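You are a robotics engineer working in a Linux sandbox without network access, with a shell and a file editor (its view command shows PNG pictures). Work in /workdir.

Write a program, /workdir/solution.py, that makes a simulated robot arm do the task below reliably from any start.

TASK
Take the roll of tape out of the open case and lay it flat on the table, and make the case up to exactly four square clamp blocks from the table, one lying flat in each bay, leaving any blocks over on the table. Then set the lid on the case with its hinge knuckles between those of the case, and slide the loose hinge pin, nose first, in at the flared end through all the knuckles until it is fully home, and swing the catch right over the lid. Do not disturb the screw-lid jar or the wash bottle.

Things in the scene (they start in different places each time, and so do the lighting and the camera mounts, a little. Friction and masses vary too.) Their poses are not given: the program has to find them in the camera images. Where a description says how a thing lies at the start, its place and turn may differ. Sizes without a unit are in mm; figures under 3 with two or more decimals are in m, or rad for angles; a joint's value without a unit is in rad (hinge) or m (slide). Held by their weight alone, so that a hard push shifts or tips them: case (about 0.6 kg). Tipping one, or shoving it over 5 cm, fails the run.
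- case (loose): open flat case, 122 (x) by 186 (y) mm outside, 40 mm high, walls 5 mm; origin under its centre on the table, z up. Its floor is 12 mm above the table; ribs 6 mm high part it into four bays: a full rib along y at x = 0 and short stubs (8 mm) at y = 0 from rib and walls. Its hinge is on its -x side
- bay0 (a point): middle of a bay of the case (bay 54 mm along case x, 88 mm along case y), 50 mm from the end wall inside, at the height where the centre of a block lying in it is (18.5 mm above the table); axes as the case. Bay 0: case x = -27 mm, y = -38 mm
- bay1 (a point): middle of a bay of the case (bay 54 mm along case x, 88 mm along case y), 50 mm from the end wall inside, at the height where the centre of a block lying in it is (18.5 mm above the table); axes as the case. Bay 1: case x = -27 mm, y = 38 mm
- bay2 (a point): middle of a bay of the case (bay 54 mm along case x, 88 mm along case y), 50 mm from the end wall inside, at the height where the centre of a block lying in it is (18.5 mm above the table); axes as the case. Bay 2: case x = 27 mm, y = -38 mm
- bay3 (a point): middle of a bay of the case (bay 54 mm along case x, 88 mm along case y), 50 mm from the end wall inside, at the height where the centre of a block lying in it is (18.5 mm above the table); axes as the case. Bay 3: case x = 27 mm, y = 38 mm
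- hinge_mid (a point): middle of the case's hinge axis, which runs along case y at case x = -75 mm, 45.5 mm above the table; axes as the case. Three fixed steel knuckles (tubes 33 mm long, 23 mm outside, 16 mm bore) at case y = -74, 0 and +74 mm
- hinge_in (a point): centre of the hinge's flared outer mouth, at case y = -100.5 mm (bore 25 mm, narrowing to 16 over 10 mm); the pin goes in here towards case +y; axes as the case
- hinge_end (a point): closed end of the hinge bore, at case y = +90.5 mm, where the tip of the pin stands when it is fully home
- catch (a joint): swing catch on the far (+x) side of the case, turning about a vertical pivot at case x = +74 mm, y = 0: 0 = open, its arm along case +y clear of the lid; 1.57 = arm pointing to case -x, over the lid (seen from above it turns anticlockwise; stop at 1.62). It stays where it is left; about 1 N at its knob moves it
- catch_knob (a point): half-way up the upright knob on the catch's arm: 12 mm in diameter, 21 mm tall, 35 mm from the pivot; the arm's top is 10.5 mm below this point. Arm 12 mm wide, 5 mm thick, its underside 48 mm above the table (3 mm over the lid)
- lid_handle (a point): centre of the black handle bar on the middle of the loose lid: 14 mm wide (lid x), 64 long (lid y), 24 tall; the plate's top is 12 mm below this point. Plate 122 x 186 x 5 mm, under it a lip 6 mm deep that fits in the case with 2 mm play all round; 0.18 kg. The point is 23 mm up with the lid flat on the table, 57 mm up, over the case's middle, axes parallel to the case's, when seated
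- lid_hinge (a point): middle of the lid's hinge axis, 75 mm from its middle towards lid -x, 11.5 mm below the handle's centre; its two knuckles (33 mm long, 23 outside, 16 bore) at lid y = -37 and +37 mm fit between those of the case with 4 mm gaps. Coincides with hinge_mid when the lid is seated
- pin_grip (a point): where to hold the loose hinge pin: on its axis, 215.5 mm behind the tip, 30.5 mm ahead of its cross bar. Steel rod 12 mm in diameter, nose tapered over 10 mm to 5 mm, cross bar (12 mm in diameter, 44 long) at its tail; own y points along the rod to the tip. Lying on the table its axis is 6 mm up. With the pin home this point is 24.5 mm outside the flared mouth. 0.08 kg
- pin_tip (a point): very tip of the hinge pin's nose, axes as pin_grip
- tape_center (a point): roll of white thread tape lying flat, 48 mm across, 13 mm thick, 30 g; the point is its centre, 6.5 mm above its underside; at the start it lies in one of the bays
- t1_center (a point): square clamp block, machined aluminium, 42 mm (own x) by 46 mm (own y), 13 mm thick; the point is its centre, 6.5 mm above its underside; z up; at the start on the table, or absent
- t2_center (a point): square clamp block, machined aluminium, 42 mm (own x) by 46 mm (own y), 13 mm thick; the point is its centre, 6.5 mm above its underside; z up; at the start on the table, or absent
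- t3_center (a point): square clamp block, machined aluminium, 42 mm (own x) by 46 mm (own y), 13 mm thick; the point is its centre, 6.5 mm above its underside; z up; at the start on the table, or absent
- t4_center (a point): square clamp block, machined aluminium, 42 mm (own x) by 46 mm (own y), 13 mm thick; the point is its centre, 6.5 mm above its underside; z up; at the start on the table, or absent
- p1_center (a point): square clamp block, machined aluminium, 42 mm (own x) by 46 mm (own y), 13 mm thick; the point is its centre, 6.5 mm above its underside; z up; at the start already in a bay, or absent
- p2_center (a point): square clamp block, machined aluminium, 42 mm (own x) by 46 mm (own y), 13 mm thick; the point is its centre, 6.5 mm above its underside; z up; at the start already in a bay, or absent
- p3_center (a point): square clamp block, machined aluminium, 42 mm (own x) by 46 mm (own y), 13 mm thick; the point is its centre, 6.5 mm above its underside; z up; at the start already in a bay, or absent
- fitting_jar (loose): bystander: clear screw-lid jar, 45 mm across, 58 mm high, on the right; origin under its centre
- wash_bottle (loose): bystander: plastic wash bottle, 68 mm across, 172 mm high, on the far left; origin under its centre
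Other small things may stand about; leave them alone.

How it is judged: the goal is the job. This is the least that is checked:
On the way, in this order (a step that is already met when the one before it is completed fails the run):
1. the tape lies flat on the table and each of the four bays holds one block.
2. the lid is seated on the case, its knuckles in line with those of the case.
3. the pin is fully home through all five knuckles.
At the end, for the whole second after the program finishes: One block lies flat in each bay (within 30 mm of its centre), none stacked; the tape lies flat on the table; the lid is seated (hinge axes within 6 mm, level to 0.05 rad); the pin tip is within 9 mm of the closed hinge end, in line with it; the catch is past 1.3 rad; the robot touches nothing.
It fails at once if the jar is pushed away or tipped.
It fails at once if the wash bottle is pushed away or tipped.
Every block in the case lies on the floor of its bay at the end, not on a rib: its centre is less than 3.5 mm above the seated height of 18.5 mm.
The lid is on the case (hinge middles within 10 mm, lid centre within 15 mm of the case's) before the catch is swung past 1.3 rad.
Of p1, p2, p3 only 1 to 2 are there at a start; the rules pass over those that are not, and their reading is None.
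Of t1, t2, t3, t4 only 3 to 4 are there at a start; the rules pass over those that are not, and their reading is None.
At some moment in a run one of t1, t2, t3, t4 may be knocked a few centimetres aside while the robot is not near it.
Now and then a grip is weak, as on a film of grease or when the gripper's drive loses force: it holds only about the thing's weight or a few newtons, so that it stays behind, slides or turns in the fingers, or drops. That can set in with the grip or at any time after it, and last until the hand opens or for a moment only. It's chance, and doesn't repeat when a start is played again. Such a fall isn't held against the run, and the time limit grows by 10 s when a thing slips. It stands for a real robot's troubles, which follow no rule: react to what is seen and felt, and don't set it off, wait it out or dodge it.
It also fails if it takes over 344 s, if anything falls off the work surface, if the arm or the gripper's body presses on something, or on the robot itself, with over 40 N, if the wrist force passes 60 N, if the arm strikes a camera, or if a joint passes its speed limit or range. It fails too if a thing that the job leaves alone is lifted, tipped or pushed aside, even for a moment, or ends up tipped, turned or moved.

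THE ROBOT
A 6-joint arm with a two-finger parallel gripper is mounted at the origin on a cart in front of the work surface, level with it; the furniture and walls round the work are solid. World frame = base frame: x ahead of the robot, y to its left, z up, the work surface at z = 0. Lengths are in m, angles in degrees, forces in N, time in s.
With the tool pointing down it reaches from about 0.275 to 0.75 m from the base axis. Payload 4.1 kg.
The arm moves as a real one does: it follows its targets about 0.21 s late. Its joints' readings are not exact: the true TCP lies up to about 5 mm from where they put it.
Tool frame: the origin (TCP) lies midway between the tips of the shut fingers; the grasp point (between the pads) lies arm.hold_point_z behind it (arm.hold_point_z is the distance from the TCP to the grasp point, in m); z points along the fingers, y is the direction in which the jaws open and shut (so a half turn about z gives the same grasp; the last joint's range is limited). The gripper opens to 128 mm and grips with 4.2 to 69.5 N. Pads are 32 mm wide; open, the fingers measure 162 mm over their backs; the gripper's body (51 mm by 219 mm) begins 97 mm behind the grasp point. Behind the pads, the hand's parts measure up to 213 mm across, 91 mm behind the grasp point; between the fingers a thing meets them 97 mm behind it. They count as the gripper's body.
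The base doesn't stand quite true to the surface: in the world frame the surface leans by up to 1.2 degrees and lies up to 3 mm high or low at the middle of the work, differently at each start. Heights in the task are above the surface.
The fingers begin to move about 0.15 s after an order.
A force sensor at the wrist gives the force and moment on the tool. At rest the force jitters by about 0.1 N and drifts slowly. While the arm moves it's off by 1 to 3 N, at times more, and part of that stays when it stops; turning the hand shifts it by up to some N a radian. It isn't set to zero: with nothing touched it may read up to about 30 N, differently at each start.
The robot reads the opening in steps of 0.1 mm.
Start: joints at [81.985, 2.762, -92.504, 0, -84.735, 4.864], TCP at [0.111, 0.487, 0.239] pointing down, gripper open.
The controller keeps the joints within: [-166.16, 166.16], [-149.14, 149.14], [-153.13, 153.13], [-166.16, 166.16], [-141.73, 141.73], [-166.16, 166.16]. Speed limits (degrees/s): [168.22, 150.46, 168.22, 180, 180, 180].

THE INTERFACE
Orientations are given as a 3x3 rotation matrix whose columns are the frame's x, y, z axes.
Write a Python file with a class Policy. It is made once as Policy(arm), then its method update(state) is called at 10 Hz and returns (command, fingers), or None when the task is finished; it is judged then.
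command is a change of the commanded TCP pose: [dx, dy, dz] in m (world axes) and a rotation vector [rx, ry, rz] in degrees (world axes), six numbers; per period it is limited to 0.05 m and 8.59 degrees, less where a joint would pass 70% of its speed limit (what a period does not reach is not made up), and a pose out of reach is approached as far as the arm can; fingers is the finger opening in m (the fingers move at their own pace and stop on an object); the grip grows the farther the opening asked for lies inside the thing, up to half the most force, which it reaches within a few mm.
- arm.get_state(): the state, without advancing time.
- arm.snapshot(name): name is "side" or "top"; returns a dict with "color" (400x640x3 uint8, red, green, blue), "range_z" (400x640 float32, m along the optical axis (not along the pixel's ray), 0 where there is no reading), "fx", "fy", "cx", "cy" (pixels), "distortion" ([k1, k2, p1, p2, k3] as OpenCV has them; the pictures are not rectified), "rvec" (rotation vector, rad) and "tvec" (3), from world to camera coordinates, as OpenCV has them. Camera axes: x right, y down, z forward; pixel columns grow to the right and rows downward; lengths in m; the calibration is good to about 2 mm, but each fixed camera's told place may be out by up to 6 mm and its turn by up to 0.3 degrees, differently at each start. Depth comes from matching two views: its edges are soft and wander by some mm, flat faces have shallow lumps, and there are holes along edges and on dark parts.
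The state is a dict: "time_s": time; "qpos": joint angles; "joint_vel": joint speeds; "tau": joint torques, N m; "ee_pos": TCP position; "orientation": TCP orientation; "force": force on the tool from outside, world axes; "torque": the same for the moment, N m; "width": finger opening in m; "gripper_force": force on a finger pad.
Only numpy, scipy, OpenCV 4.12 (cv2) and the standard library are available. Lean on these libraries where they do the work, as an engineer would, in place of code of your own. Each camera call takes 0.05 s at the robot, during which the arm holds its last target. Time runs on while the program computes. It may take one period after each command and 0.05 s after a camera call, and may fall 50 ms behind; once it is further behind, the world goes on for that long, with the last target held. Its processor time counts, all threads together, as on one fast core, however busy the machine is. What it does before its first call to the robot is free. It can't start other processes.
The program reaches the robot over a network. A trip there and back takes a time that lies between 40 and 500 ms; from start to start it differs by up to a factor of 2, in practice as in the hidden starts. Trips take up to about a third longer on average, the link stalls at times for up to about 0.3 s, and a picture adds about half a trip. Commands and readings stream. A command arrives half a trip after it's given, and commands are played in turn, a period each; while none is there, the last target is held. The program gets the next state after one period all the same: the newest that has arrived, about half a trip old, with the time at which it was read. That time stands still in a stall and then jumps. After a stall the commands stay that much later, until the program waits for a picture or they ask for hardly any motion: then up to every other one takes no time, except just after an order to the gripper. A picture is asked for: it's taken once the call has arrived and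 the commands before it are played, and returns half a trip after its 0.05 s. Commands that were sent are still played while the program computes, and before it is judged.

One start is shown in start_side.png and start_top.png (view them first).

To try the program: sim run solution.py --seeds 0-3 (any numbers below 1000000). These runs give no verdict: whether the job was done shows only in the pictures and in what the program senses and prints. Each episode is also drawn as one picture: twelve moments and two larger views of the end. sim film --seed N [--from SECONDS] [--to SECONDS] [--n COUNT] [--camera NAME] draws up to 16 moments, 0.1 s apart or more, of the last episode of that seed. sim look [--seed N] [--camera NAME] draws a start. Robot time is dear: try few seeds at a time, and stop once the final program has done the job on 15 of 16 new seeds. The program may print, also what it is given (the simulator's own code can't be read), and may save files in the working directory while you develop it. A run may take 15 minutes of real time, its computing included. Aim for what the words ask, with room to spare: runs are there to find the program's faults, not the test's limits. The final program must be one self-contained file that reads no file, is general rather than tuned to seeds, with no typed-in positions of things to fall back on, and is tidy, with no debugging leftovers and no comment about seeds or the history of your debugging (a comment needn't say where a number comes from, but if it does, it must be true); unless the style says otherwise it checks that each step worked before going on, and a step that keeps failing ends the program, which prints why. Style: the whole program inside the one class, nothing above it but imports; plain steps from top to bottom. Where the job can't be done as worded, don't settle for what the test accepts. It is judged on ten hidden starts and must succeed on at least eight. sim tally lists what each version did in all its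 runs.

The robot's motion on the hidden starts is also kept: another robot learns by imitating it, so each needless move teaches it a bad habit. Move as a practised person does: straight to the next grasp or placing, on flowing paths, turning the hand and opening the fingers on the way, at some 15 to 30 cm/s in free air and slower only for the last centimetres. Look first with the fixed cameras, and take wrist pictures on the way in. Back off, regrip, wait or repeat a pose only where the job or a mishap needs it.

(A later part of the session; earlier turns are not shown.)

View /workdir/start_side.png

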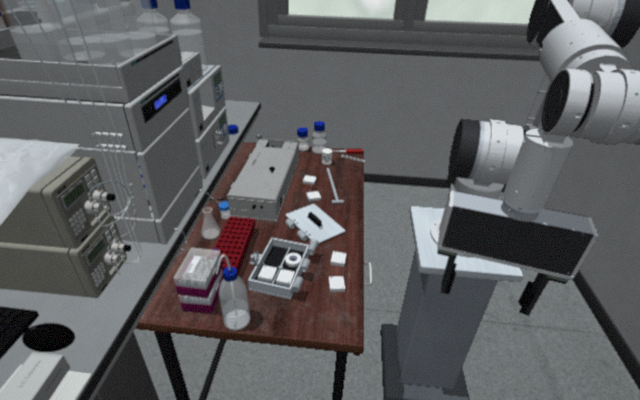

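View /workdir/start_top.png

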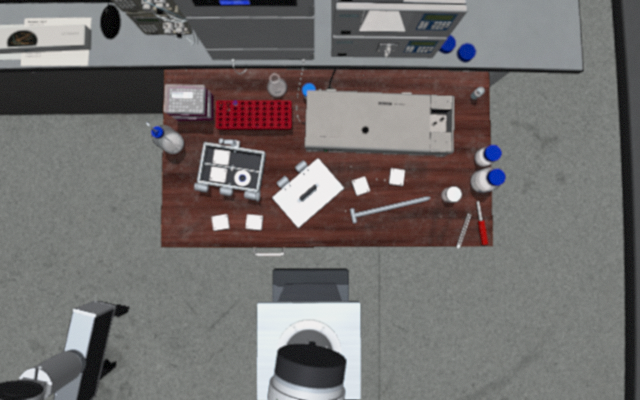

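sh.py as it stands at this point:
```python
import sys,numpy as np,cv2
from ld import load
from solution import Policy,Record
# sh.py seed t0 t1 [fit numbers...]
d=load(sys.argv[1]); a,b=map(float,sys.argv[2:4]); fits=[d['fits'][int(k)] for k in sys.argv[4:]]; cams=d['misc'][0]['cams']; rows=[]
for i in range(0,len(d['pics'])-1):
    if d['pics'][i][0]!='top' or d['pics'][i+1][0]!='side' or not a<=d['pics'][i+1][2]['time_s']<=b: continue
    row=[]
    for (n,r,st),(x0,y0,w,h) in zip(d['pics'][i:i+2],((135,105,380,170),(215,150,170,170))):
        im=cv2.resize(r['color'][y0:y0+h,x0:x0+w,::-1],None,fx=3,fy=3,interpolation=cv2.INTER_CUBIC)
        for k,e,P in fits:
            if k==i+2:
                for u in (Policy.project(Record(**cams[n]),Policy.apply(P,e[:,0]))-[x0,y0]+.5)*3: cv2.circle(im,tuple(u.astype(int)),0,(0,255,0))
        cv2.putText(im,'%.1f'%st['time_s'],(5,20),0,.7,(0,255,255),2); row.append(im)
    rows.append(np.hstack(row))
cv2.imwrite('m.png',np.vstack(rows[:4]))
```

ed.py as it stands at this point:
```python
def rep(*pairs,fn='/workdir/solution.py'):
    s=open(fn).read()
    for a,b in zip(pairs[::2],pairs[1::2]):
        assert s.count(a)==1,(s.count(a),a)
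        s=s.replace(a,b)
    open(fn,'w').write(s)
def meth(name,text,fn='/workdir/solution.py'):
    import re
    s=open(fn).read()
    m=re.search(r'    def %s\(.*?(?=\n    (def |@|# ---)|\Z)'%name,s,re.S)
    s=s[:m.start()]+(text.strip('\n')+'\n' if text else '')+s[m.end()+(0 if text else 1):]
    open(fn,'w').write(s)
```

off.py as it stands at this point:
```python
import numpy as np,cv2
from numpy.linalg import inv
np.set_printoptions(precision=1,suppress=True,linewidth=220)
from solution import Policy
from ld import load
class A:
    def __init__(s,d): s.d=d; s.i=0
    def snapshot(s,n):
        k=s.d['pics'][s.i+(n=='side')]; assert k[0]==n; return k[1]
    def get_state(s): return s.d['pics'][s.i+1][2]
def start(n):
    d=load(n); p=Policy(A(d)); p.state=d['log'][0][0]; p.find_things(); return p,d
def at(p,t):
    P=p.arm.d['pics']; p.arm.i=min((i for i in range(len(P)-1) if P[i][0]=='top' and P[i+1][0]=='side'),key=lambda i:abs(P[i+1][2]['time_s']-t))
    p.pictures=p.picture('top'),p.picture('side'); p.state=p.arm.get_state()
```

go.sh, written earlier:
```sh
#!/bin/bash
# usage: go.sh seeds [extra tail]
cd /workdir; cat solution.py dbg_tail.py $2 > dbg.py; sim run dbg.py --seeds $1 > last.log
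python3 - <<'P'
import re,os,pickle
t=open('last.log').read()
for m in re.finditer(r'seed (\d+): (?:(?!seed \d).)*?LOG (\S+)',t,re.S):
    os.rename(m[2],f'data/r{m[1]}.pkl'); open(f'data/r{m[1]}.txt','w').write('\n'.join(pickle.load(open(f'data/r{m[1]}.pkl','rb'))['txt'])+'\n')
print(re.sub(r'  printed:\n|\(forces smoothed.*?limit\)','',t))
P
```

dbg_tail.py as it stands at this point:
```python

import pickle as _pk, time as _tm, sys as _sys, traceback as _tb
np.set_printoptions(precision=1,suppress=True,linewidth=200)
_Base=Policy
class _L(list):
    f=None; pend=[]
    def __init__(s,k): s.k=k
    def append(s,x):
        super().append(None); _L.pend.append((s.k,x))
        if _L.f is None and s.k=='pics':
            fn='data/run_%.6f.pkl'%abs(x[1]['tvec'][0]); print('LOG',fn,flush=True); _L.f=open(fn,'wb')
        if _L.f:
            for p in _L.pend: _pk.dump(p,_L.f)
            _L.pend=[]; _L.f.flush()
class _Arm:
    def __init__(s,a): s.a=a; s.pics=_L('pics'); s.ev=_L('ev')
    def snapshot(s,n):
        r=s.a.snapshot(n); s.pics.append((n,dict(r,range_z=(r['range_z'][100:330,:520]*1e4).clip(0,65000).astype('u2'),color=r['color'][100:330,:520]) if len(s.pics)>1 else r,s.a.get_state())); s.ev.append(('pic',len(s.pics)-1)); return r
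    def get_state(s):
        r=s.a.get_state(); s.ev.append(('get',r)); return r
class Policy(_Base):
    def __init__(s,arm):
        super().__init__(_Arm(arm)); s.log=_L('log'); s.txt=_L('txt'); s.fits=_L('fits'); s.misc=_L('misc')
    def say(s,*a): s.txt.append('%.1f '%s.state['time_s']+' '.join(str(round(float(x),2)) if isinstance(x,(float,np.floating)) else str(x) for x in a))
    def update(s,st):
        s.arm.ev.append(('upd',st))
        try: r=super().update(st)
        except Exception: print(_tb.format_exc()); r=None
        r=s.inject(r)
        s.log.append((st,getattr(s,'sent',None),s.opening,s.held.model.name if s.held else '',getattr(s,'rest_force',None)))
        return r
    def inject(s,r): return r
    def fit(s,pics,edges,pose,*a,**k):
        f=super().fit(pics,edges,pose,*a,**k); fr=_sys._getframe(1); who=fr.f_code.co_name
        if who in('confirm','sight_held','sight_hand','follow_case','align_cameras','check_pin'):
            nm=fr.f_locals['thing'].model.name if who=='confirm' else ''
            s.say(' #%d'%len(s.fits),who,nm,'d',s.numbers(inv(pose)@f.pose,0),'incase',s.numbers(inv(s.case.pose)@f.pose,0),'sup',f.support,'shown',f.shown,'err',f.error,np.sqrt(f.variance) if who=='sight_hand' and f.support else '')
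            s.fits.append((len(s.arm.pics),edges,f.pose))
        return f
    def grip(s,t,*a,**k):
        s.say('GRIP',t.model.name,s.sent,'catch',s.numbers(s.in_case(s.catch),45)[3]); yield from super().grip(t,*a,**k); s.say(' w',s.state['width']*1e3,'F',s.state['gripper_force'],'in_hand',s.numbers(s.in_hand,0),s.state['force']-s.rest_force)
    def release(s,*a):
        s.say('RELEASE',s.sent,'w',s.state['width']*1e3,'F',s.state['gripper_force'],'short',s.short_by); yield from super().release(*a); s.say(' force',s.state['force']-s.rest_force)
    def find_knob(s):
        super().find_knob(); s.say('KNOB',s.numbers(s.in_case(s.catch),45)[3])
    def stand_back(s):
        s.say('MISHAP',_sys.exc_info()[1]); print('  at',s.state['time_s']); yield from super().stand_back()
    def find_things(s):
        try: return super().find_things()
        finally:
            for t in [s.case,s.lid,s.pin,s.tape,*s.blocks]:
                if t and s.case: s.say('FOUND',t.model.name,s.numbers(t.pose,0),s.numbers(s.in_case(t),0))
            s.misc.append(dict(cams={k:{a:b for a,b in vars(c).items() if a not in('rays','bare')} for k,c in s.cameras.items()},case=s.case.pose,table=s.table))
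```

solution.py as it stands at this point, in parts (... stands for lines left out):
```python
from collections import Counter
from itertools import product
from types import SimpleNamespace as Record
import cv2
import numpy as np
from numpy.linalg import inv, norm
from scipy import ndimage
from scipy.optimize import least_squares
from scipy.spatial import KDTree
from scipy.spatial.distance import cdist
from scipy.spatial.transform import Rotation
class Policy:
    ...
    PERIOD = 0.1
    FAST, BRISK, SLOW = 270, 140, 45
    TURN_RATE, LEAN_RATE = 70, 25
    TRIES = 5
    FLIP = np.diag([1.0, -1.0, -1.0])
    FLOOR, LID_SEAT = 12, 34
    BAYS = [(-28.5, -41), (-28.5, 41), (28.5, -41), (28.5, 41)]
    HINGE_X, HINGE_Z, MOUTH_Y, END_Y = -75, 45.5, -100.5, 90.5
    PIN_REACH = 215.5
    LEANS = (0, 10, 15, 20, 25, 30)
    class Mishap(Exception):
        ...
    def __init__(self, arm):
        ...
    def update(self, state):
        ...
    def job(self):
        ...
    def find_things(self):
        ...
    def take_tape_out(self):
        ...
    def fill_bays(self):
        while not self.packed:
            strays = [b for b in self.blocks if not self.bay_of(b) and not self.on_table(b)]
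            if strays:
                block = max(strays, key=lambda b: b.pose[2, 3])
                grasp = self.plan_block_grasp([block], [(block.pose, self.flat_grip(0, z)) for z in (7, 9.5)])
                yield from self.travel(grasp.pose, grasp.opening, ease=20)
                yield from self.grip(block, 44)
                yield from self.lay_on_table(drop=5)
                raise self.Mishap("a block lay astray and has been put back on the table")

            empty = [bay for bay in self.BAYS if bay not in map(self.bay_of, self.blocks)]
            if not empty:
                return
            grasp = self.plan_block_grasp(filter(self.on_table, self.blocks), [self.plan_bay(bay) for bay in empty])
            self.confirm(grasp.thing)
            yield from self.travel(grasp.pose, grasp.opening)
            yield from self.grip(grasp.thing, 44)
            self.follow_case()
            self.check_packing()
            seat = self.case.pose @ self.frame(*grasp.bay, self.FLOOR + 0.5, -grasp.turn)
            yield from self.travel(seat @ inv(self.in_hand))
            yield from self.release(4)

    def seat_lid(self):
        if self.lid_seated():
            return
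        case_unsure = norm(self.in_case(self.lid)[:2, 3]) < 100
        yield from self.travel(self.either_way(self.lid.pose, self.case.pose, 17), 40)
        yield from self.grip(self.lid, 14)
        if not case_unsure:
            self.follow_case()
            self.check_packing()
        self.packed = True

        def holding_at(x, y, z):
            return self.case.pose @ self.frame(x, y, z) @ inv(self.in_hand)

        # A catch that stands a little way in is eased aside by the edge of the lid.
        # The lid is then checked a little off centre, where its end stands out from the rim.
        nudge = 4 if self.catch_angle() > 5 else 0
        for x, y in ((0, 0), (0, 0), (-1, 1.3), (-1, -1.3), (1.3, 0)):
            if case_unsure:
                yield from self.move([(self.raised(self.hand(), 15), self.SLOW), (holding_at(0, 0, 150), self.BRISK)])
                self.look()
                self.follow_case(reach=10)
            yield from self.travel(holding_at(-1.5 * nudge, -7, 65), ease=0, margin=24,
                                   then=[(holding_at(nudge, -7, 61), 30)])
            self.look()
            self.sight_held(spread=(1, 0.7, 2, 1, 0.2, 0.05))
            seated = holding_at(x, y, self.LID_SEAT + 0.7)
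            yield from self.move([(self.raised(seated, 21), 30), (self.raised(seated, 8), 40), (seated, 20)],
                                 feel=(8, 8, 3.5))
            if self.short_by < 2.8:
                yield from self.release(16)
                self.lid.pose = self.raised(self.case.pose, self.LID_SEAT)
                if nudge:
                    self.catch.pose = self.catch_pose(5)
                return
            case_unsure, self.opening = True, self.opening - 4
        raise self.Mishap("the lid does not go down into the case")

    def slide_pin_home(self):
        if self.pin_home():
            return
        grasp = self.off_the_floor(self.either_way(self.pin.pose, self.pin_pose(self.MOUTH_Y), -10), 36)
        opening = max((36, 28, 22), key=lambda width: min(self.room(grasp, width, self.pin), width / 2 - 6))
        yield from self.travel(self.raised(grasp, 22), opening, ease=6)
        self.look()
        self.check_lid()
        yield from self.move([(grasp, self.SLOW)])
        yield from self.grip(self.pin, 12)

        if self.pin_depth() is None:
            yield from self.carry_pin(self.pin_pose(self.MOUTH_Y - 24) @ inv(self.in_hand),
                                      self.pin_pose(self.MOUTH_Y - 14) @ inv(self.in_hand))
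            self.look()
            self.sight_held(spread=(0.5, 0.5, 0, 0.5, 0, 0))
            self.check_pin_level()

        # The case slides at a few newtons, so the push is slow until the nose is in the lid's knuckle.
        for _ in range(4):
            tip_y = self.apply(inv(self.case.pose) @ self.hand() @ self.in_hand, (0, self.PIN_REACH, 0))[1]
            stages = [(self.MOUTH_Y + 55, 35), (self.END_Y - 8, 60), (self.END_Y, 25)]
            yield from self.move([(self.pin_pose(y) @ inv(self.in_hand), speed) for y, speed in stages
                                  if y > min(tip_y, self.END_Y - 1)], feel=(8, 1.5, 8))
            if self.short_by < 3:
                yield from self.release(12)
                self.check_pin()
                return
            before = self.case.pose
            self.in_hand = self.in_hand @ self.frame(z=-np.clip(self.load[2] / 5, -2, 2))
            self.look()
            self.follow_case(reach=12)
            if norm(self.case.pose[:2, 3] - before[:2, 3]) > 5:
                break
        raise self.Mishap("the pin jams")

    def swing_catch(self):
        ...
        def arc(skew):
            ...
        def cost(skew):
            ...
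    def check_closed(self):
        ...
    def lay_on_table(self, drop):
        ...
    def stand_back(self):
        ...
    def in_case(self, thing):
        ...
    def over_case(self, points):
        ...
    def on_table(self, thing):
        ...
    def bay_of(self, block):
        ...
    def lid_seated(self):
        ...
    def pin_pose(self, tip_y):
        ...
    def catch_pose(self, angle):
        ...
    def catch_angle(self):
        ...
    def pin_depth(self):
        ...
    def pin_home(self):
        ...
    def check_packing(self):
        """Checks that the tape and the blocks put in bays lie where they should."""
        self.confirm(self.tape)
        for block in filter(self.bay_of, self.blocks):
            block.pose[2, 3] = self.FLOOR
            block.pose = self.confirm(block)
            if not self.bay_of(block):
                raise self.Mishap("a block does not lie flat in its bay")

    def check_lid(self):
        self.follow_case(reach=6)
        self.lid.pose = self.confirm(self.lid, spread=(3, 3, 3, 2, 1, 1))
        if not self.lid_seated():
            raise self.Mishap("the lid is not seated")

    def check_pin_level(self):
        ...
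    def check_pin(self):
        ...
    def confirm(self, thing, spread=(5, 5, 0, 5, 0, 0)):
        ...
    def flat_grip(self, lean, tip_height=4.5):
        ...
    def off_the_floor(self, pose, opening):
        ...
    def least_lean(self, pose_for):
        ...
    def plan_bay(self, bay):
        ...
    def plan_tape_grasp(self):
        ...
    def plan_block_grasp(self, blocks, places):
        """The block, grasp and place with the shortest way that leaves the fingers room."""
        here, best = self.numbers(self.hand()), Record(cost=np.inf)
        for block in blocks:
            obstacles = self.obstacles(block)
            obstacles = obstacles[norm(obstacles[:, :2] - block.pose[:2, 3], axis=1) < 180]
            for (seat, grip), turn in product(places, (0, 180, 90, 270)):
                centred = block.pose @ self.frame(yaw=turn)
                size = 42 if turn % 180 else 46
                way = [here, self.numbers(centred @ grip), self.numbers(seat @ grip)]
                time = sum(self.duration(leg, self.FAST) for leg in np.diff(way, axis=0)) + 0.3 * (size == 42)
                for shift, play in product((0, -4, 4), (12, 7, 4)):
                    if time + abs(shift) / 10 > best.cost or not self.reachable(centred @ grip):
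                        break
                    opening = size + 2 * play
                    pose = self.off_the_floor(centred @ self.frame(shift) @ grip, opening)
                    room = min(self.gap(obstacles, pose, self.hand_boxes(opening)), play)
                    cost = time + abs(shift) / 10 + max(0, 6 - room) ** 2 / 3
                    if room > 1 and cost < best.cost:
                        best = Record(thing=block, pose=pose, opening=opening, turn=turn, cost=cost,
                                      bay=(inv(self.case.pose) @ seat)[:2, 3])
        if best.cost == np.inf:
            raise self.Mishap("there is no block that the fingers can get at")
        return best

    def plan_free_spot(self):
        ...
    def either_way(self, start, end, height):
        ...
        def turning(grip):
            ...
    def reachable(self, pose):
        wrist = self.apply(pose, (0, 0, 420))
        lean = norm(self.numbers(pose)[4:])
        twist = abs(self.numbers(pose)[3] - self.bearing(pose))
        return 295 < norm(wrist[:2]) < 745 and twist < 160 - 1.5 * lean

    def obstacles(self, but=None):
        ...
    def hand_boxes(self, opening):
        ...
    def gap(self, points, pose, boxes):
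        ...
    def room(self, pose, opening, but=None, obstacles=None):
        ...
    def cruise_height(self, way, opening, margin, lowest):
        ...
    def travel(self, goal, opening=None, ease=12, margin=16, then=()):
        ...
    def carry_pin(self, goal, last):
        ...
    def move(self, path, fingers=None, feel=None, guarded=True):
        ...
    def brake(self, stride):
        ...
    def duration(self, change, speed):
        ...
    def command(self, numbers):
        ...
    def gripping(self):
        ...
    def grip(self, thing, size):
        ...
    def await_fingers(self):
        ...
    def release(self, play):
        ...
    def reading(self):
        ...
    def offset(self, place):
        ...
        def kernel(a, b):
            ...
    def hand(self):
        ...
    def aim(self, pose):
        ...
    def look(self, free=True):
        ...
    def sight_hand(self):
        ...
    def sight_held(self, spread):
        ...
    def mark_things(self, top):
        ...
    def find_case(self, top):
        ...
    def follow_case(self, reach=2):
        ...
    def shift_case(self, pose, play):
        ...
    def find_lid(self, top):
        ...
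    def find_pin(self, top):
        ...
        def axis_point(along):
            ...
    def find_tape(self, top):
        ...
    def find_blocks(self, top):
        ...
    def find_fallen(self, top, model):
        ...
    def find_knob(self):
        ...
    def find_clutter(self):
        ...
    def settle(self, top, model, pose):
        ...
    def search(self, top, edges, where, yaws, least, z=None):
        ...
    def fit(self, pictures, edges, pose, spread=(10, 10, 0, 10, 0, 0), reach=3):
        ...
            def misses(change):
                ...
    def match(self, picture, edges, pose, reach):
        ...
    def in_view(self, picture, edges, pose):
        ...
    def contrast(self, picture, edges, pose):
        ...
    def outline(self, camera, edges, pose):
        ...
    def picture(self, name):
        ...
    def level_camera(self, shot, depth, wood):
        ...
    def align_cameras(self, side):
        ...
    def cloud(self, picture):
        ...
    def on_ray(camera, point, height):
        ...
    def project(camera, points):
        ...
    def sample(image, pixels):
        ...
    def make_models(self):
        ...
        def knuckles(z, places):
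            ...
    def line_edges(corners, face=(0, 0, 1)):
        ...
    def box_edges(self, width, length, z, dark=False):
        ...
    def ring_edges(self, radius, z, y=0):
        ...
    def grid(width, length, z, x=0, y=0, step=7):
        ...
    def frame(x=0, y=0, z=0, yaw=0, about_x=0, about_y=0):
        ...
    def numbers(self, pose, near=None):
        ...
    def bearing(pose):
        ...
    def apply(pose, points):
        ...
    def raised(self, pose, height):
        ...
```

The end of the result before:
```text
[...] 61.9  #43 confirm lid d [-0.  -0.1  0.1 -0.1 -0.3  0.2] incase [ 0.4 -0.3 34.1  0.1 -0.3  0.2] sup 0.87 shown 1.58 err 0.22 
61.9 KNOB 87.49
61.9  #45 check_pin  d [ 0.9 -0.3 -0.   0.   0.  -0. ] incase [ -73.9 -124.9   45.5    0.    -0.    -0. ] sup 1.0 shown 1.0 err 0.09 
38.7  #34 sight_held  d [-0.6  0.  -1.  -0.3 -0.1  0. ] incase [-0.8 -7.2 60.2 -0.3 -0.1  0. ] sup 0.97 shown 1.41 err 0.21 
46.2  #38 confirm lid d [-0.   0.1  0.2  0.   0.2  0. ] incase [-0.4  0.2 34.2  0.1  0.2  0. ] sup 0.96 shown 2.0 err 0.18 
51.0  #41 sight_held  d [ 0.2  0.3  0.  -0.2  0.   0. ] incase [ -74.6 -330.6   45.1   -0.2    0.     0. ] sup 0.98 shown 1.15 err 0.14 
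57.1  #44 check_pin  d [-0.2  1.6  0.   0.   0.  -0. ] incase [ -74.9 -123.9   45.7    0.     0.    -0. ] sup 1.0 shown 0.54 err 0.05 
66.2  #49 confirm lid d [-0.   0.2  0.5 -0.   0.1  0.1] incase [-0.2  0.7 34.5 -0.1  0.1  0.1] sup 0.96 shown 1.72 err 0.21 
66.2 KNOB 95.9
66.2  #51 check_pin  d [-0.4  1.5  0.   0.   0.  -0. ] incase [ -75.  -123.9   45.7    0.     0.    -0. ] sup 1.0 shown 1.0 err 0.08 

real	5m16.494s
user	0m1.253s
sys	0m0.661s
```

```bash
cd /workdir; grep -B12 -A12 MISHAP data/r6.txt | cut -c1-170; head -14 data/r6.txt | grep block; python3 sh.py 6 14 22; for i in 5 6 7 8; do grep "GRIP\|RELEASE\|held" data/r$i.txt | awk '{printf "%s %s %s | ",$1,$2,($2=="GRIP"?$3:"")}'; echo; done
```

View /workdir/m.png

View /workdir/pics/film_29_5.png

```text
11.2  #5 confirm block d [-0.3  0.3  0.   0.   0.   0. ] incase [-123.4   18.     0.    89.8    0.     0. ] sup 1.0 shown 1.13 err 0.1 
12.8 GRIP block [429.6 276.5  -2.5  -2.6   0.    0. ] catch 10.0
13.8  #6 sight_hand  d [-0.1 -0.3  0.2  0.3  0.   0. ] incase [-123.2   18.     4.7    0.1    0.    -0. ] sup 0.96 shown 0.31 err 0.18 [0.3 0.7 1.1]
15.4  #7 sight_hand  d [-0.   0.  -0.   0.2  0.   0. ] incase [-123.3   18.1    4.4    0.    -0.     0. ] sup 0.98 shown 0.31 err 0.19 [0.3 0.7 1.1]
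15.4  w 41.77 F 34.75 in_hand [ 0.1  0.  -4.6 90.   0.   0. ] [ 0.3 -0.   0.2]
15.4  #8 follow_case  d [ 0.1 -0.   0.   0.   0.   0. ] incase [ 0.1 -0.   0.   0.   0.   0. ] sup 0.96 shown 2.0 err 0.22 
15.4  #9 confirm tape d [-0.6  0.7  0.   0.   0.   0. ] incase [-152.9  -72.9   -0.     2.6    0.    -0. ] sup 0.85 shown 1.41 err 0.36 
15.4  #10 confirm block d [ 0.3  0.5  0.  -0.1  0.   0. ] incase [-26.2  35.5  12.  179.8   0.    0. ] sup 0.99 shown 2.0 err 0.19 
17.7 RELEASE [521.9 213.1   9.8  -2.4   0.    0. ] w 41.89 F 14.2 short 0
18.7  #11 sight_hand  d [ 0.1 -0.   0.7 -0.1  0.   0. ] incase [-28.5 -41.1  17.8  -0.1  -0.   -0. ] sup 0.98 shown 0.35 err 0.17 [0.4 0.7 1.1]
18.7  force [0. 0. 0.]
18.7  #12 confirm block d [-3.6  6.9  0.  13.1  0.   0. ] incase [ -32.2 -451.2    0.   126.7    0.     0. ] sup 0.13 shown 1.66 err 0.34 
18.7 MISHAP the block is not where it was left
21.0 FOUND case [552.3 249.    0.   -2.4   0.    0. ] [ 0. -0.  0.  0.  0.  0.]
21.0 FOUND lid [ 431.4   17.1    0.  -155.6    0.     0. ] [-111.1 -236.7    0.  -153.2    0.     0. ]
21.0 FOUND pin [ 425.7 -341.7    6.    -2.2    0.     0. ] [-101.9 -595.5    6.     0.2    0.     0. ]
21.0 FOUND tape [396.2 182.7   0.    0.2   0.    0. ] [-153.3  -72.8    0.     2.6    0.     0. ]
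21.0 FOUND block [ 496.1 -306.2    0.    49.7    0.     0. ] [ -33.1 -557.1    0.    52.1    0.     0. ]
21.0 FOUND block [ 520.1 -134.4    0.   111.5    0.     0. ] [ -16.2 -384.4    0.   113.9    0.     0. ]
21.0 FOUND block [527.9 286.   12.   -2.5   0.    0. ] [-25.9  35.9  12.   -0.1   0.    0. ]
21.0 FOUND block [522.2 209.1  12.7  87.6  -0.    0. ] [-28.4 -41.1  12.7  90.   -0.    0. ]
21.0  #13 confirm block d [ 0.2 -0.   0.   0.2  0.   0. ] incase [ -16.2 -384.2    0.   114.1    0.     0. ] sup 1.0 shown 2.0 err 0.12 
25.4 GRIP block [ 519.5 -131.    -2.6  -68.5    0.     0. ] catch 10.0
26.4  #14 sight_hand  d [ 0.2  0.2  0.2 -0.2  0.   0. ] incase [ -15.8 -384.5    5.1  -66.4    0.    -0. ] sup 0.99 shown 0.85 err 0.21 [0.4 0.5 0.5]
26.4  w 45.63 F 34.73 in_hand [  -0.2    0.    -4.7 -180.     0.     0. ] [-0.4 -0.5  6.1]
0.0 FOUND block [ 496.1 -306.2    0.    49.7    0.     0. ] [ -33.2 -557.     0.    52.1    0.     0. ]
0.0 FOUND block [430.1 272.4   0.   87.4   0.    0. ] [-123.1   18.3    0.    89.8    0.     0. ]
0.0 FOUND block [ 506.6 -194.6    0.   111.3    0.     0. ] [ -27.3 -445.1    0.   113.7    0.     0. ]
0.0 FOUND block [527.9 286.   12.  177.5   0.    0. ] [-25.9  35.9  12.  179.9   0.    0. ]
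6.4 GRIP tape | 10.9 RELEASE  | 13.9 GRIP block | 17.3 RELEASE  | 20.5 GRIP block | 23.9 RELEASE  | 28.4 GRIP block | 32.8 RELEASE  | 36.7 GRIP lid | 41.9 #35  | 43.8 RELEASE  | 50.3 GRIP pin | 56.2 #42  | 61.8 RELEASE  | 65.5 GRIP catch | 69.0 RELEASE  | 
6.9 GRIP tape | 10.2 RELEASE  | 12.8 GRIP block | 17.7 RELEASE  | 25.4 GRIP block | 29.3 RELEASE  | 33.9 GRIP block | 39.2 RELEASE  | 43.5 GRIP lid | 49.8 #36  | 51.7 RELEASE  | 58.5 GRIP pin | 62.5 #43  | 67.9 RELEASE  | 71.4 GRIP catch | 75.1 RELEASE  | 
6.8 GRIP tape | 10.0 RELEASE  | 12.6 GRIP block | 16.0 RELEASE  | 19.5 GRIP block | 23.1 RELEASE  | 26.6 GRIP lid | 31.5 #28  | 33.4 RELEASE  | 40.3 GRIP pin | 44.3 #35  | 49.7 RELEASE  | 53.9 GRIP catch | 58.3 RELEASE  | 
6.6 GRIP tape | 9.7 RELEASE  | 12.2 GRIP block | 15.6 RELEASE  | 18.8 GRIP block | 22.1 RELEASE  | 25.7 GRIP block | 30.0 RELEASE  | 34.1 GRIP lid | 38.7 #34  | 40.6 RELEASE  | 47.3 GRIP pin | 51.0 #41  | 56.2 RELEASE  | 59.4 GRIP catch | 62.8 RELEASE  |
```

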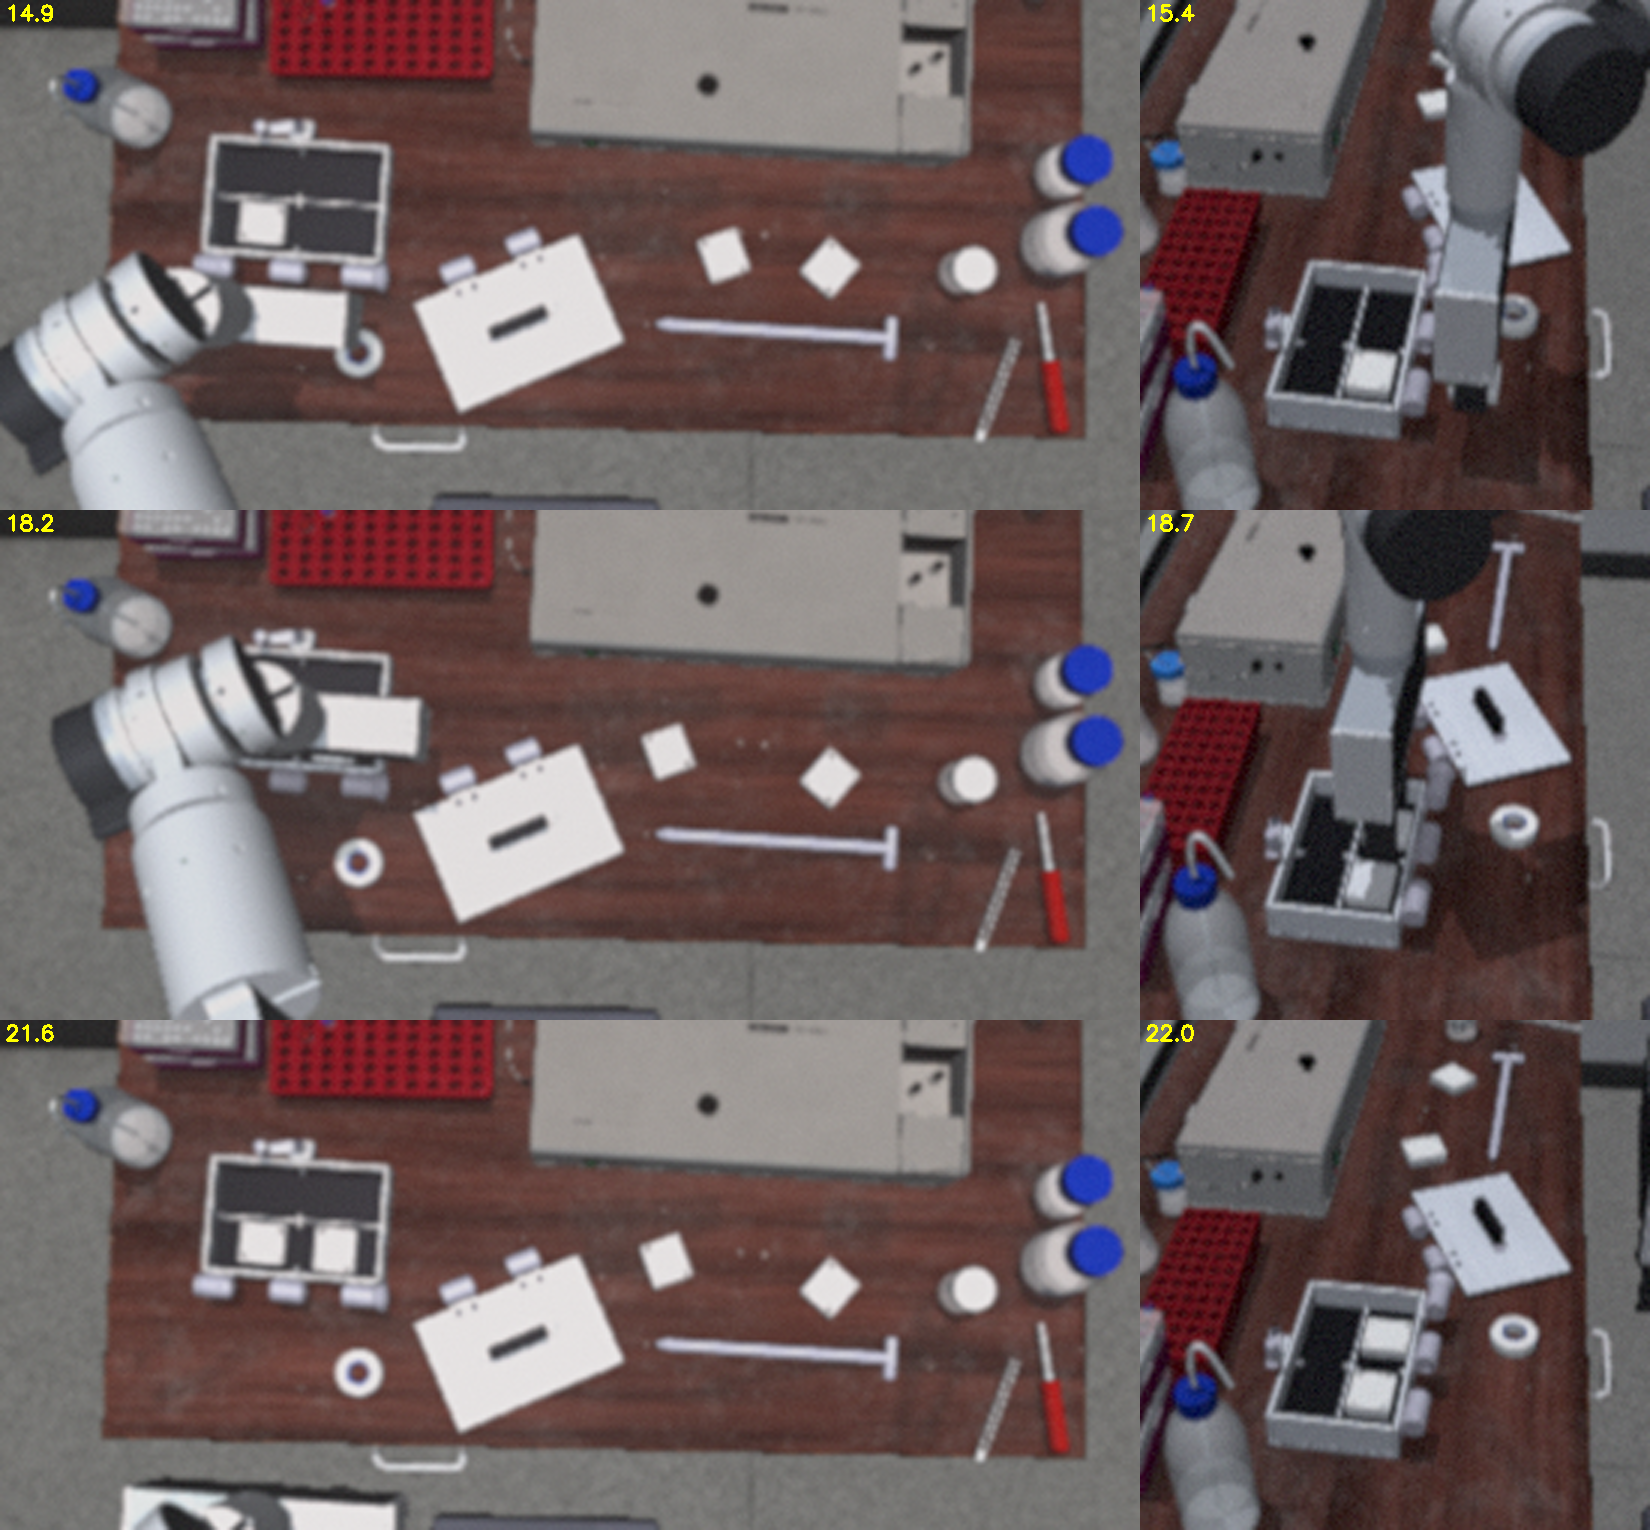

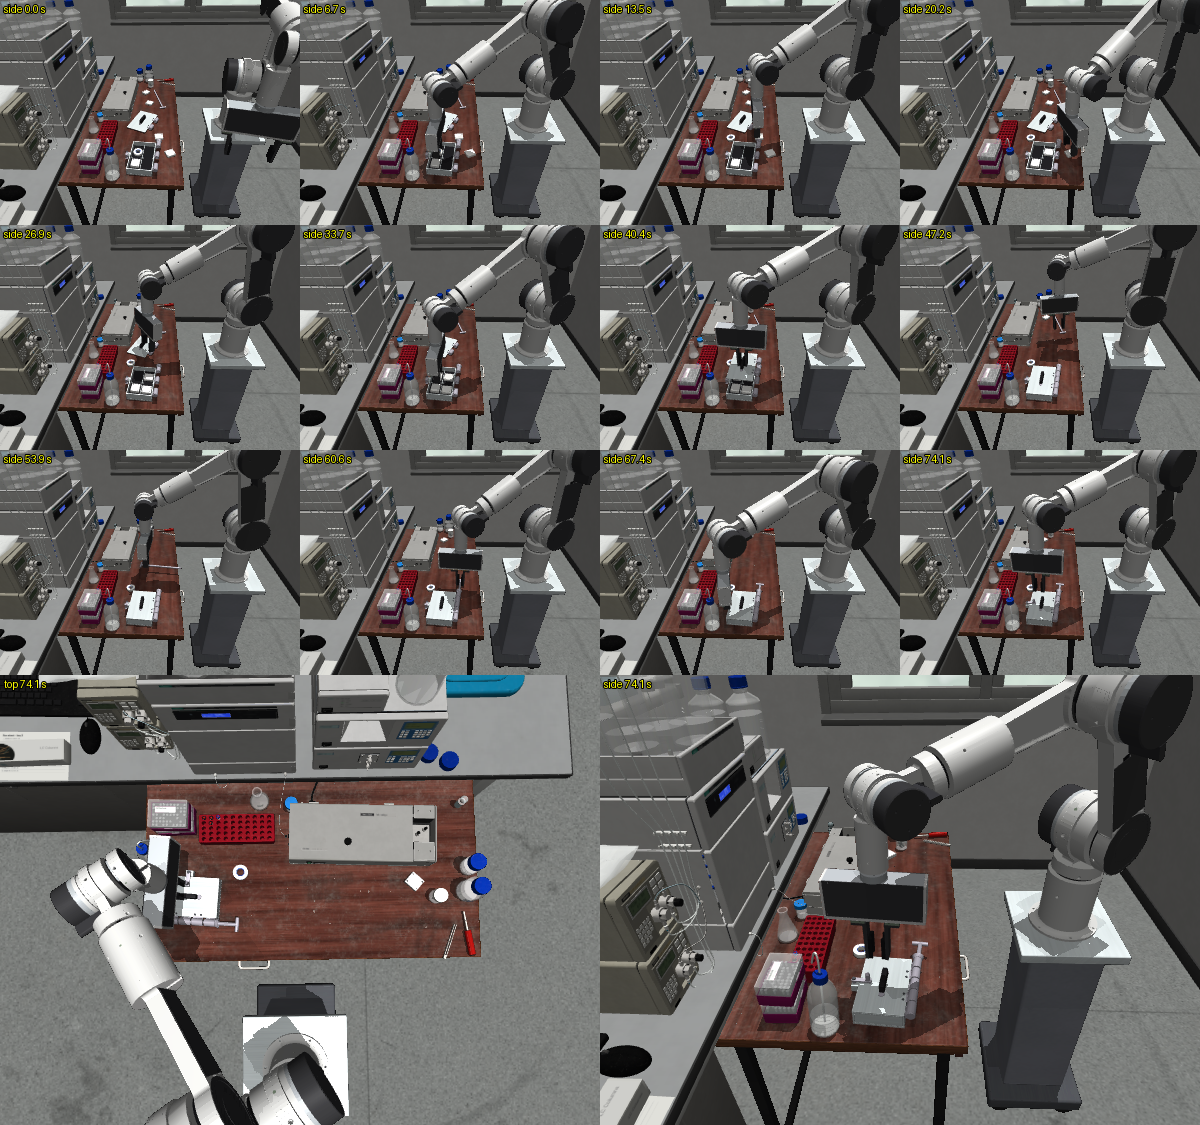

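```bash
cd /workdir; python3 - <<'E'
from ed import *
meth('confirm','''
    def still_there(self, thing, spread=(5, 5, 0, 5, 0, 0), play=2.5):
        """False if the thing's place shows in the last pictures without it. Follows small shifts."""
        fit = self.fit(self.pictures, thing.model.edges, thing.pose, spread, reach=2)
        if fit.shown < 0.25:
            return True
        points = thing.model.edges[:, 0]
        if fit.support > 0.7 and norm(self.apply(fit.pose, points) - self.apply(thing.pose, points), axis=1).mean() > play:
            thing.pose = fit.pose
        return fit.support > 0.55

    def confirm(self, thing, **options):
        if not self.still_there(thing, **options):
            raise self.Mishap(f"the {thing.model.name} is not where it was left")

    def follow_blocks(self):
        """Finds again any block on the table that has been knocked aside."""
        top = self.pictures[0]
        for block in filter(self.on_table, self.blocks):
            if self.still_there(block):
                continue
            self.mark_things(top)
            others = [other.pose[:2, 3] for other in self.blocks if other is not block]
            for found in filter(self.on_table, self.find_blocks(top)):
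                if cdist([found.pose[:2, 3]], others).min() > 25:
                    block.pose = found.pose
                    break
            else:
                raise self.Mishap("a block is not where it was left")
''')
rep('            block.pose = self.confirm(block)\n','            self.confirm(block, play=0)\n',
'self.lid.pose = self.confirm(self.lid, spread=(3, 3, 3, 2, 1, 1))','self.confirm(self.lid, spread=(3, 3, 3, 2, 1, 1), play=0)',
'            self.confirm(grasp.thing)\n','',
'''                return
            grasp = self.plan_block_grasp(filter''','''                return
            self.follow_blocks()
            grasp = self.plan_block_grasp(filter''',
'''        case_unsure = norm(''','''        if self.on_table(self.lid):
            self.confirm(self.lid)
        case_unsure = norm(''',
'''        grasp = self.off_the_floor(self.either_way''','''        self.follow_blocks()
        if self.on_table(self.pin):
            self.confirm(self.pin, spread=(5, 0, 0, 5, 0, 0))
        grasp = self.off_the_floor(self.either_way''',
'''for leg in np.diff(way, axis=0)) + 0.3 * (size == 42)
''','''+ abs(leg[3]) / 300 for leg in np.diff(way, axis=0))
                time += 0.3 * (size == 42)  # Held by its longer sides, a block fits its bay more tightly.
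''',
'(0, 0, 420)','(0, 0, 411)')
rep("'confirm','sight_held'","'still_there','sight_held'","who=='confirm'","who=='still_there'",fn='dbg_tail.py')
E
python3 - <<'E'
from off import *
p,d=start(6); at(p,22); top=p.pictures[0]; p.mark_things(top); m=p.block_model
where = (top.inset > 15) & (cv2.erode(top.grey, np.ones((7, 7))) > 80) & p.over_case(top.points)
for th in (.8,.7,.6,.5):
  for pose in p.search(top,m.sketch,where,range(0,180,6),th):
    pose = p.settle(top, m, p.fit([top], m.edges, pose).pose)
    print(th,p.numbers(inv(p.case.pose)@pose,0),[(round(f.support,2),round(f.error,2)) for f in [p.fit([top], m.edges, pose @ p.frame(yaw=turn), reach=1) for turn in (0, 90)]])
E
cat > inj.py <<'E'
_Dbg=Policy
class Policy(_Dbg):
    PLAN={'tape':[('drop',.8,1.5)],'block':[('drop',.9,1.7),None,('drop',1.0,2.2)],'lid':[('drop',1.2,2.6)],'pin':[('drop',1.,2.),('sag',.9,1.3),('in',10,90)]}
    def inject(s,r):
        if r is None: return r
        if not hasattr(s,'n'): s.n=Counter(); s.was=None; s.ev=None; s.left=0; s.rng=np.random.default_rng(int(s.case.pose[0,3]))
        t=s.state['time_s']
        if s.held is not s.was:
            s.was=s.held; s.ev=None; s.k=0
            if s.held:
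                nm=s.held.model.name; pl=s.PLAN.get(nm,[]); i=s.n[nm]; s.n[nm]+=1
                if i<len(pl) and pl[i]: s.ev=(pl[i][0],s.rng.uniform(*pl[i][1:]))
        if s.ev:
            s.k+=.1; kind,v=s.ev
            go=s.k>v if kind!='in' else s.apply(inv(s.case.pose)@s.hand()@s.in_hand,(0,215.5,0))[1]>-100+v
            if go: s.ev=None; s.left=8; s.w=s.state['width']+.004 if kind!='sag' else .01185; s.say('INJECT',kind,v)
        if s.left: s.left-=1; return r[0],s.w
        return r
E
time ./go.sh 9-12 inj.py; for i in 9 10 11 12; do echo; grep -h "MISHAP\|INJECT" data/r$i.txt; done
```

```text
0.8 [-25.9  35.9  12.   -0.1   0.    0. ] [(0.97, np.float64(0.17)), (0.76, np.float64(0.71))]
0.7 [-25.9  35.9  12.   -0.1   0.    0. ] [(0.97, np.float64(0.17)), (0.76, np.float64(0.71))]
0.7 [-27.9 -40.4  12.   90.9   0.    0. ] [(0.97, np.float64(0.31)), (1.0, np.float64(0.35))]
0.6 [-25.9  35.9  12.   -0.1   0.    0. ] [(0.97, np.float64(0.17)), (0.76, np.float64(0.71))]
0.6 [-27.9 -40.4  12.   90.9   0.    0. ] [(0.97, np.float64(0.31)), (1.0, np.float64(0.35))]
0.5 [-25.9  35.9  12.   -0.1   0.    0. ] [(0.97, np.float64(0.17)), (0.76, np.float64(0.71))]
0.5 [-27.9 -40.4  12.   90.9   0.    0. ] [(0.97, np.float64(0.31)), (1.0, np.float64(0.35))]
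seed 9: stopped at 17.28 s: the force at the wrist passed 60 N (17.28 s, 0.72 s of it while the program computed)
  peaks : {'wrist_N': 61.76, 'joint_speed': 0.28}
    LOG data/run_0.007344.pkl
    take_tape_out: the tape slipped out of the fingers
      at 9.075
seed 10: stopped at 10.07 s: the force at the wrist passed 60 N (10.07 s, 0.43 s of it while the program computed)
  peaks : {'wrist_N': 61.08, 'joint_speed': 0.24}
    LOG data/run_0.025365.pkl
seed 11: stopped at 21.36 s: the force at the wrist passed 60 N (21.36 s, 0.9 s of it while the program computed)
  peaks : {'wrist_N': 67.14, 'joint_speed': 0.2}
    LOG data/run_0.021893.pkl
    take_tape_out: the tape slipped out of the fingers
      at 10.2583
seed 12: ran (73.26 s, 2.18 s of it while the program computed)
  peaks : {'wrist_N': 43.54, 'joint_speed': 0.35}
    LOG data/run_0.036633.pkl
    take_tape_out: the hand met something on its way
      at 9.8833
    fill_bays: the hand met something on its way
      at 18.5
    fill_bays: the block slipped out of the fingers
      at 37.2917
    seat_lid: the lid slipped out of the fingers
      at 56.4083
    seat_lid: the tape is not where it was left
      at 63.9917
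    Traceback (most recent call last):
      File "/workdir/dbg.py", line 1129, in update
        try: r=super().update(st)
               ~~~~~~~~~~~~~~^^^^
      File "/workdir/dbg.py", line 53, in update
        return next(self.commands, None)
      File "/workdir/dbg.py", line 65, in job
        yield from step() or ()
      File "/workdir/dbg.py", line 148, in seat_lid
        self.check_packing()
        ~~~~~~~~~~~~~~~~~~^^
      File "/workdir/dbg.py", line 314, in check_packing
        self.confirm(self.tape)
        ~~~~~~~~~~~~^^^^^^^^^^^
      File "/workdir/dbg.py", line 353, in confirm
        if not self.still_there(thing, **options):
               ~~~~~~~~~~~~~~~~^^^^^^^^^^^^^^^^^^
      File "/workdir/dbg.py", line 344, in still_there
        fit = self.fit(self.pictures, thing.model.edges, thing.pose, spread, reach=2)
                                      ^^^^^^^^^^^
    AttributeError: 'NoneType' object has no attribute 'model'
seed 9 drawn, picture: /workdir/pics/film_33_9.png
seed 10 drawn, picture: /workdir/pics/film_33_10.png
seed 11 drawn, picture: /workdir/pics/film_33_11.png
seed 12 drawn, picture: /workdir/pics/film_33_12.png
4 run


7.6 INJECT drop 1.07
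9.1 MISHAP the tape slipped out of the fingers
16.4 INJECT drop 1.11

8.9 INJECT drop 1.22

8.6 INJECT drop 0.94
10.3 MISHAP the tape slipped out of the fingers

8.9 INJECT drop 1.22
9.9 MISHAP the hand met something on its way
18.5 MISHAP the hand met something on its way
19.1 INJECT drop 1.09
35.8 INJECT drop 2.07
37.3 MISHAP the block slipped out of the fingers
54.9 INJECT drop 2.57
56.4 MISHAP the lid slipped out of the fingers
64.0 MISHAP the tape is not where it was left

real	4m49.428s
user	0m0.829s
sys	0m0.345s
```

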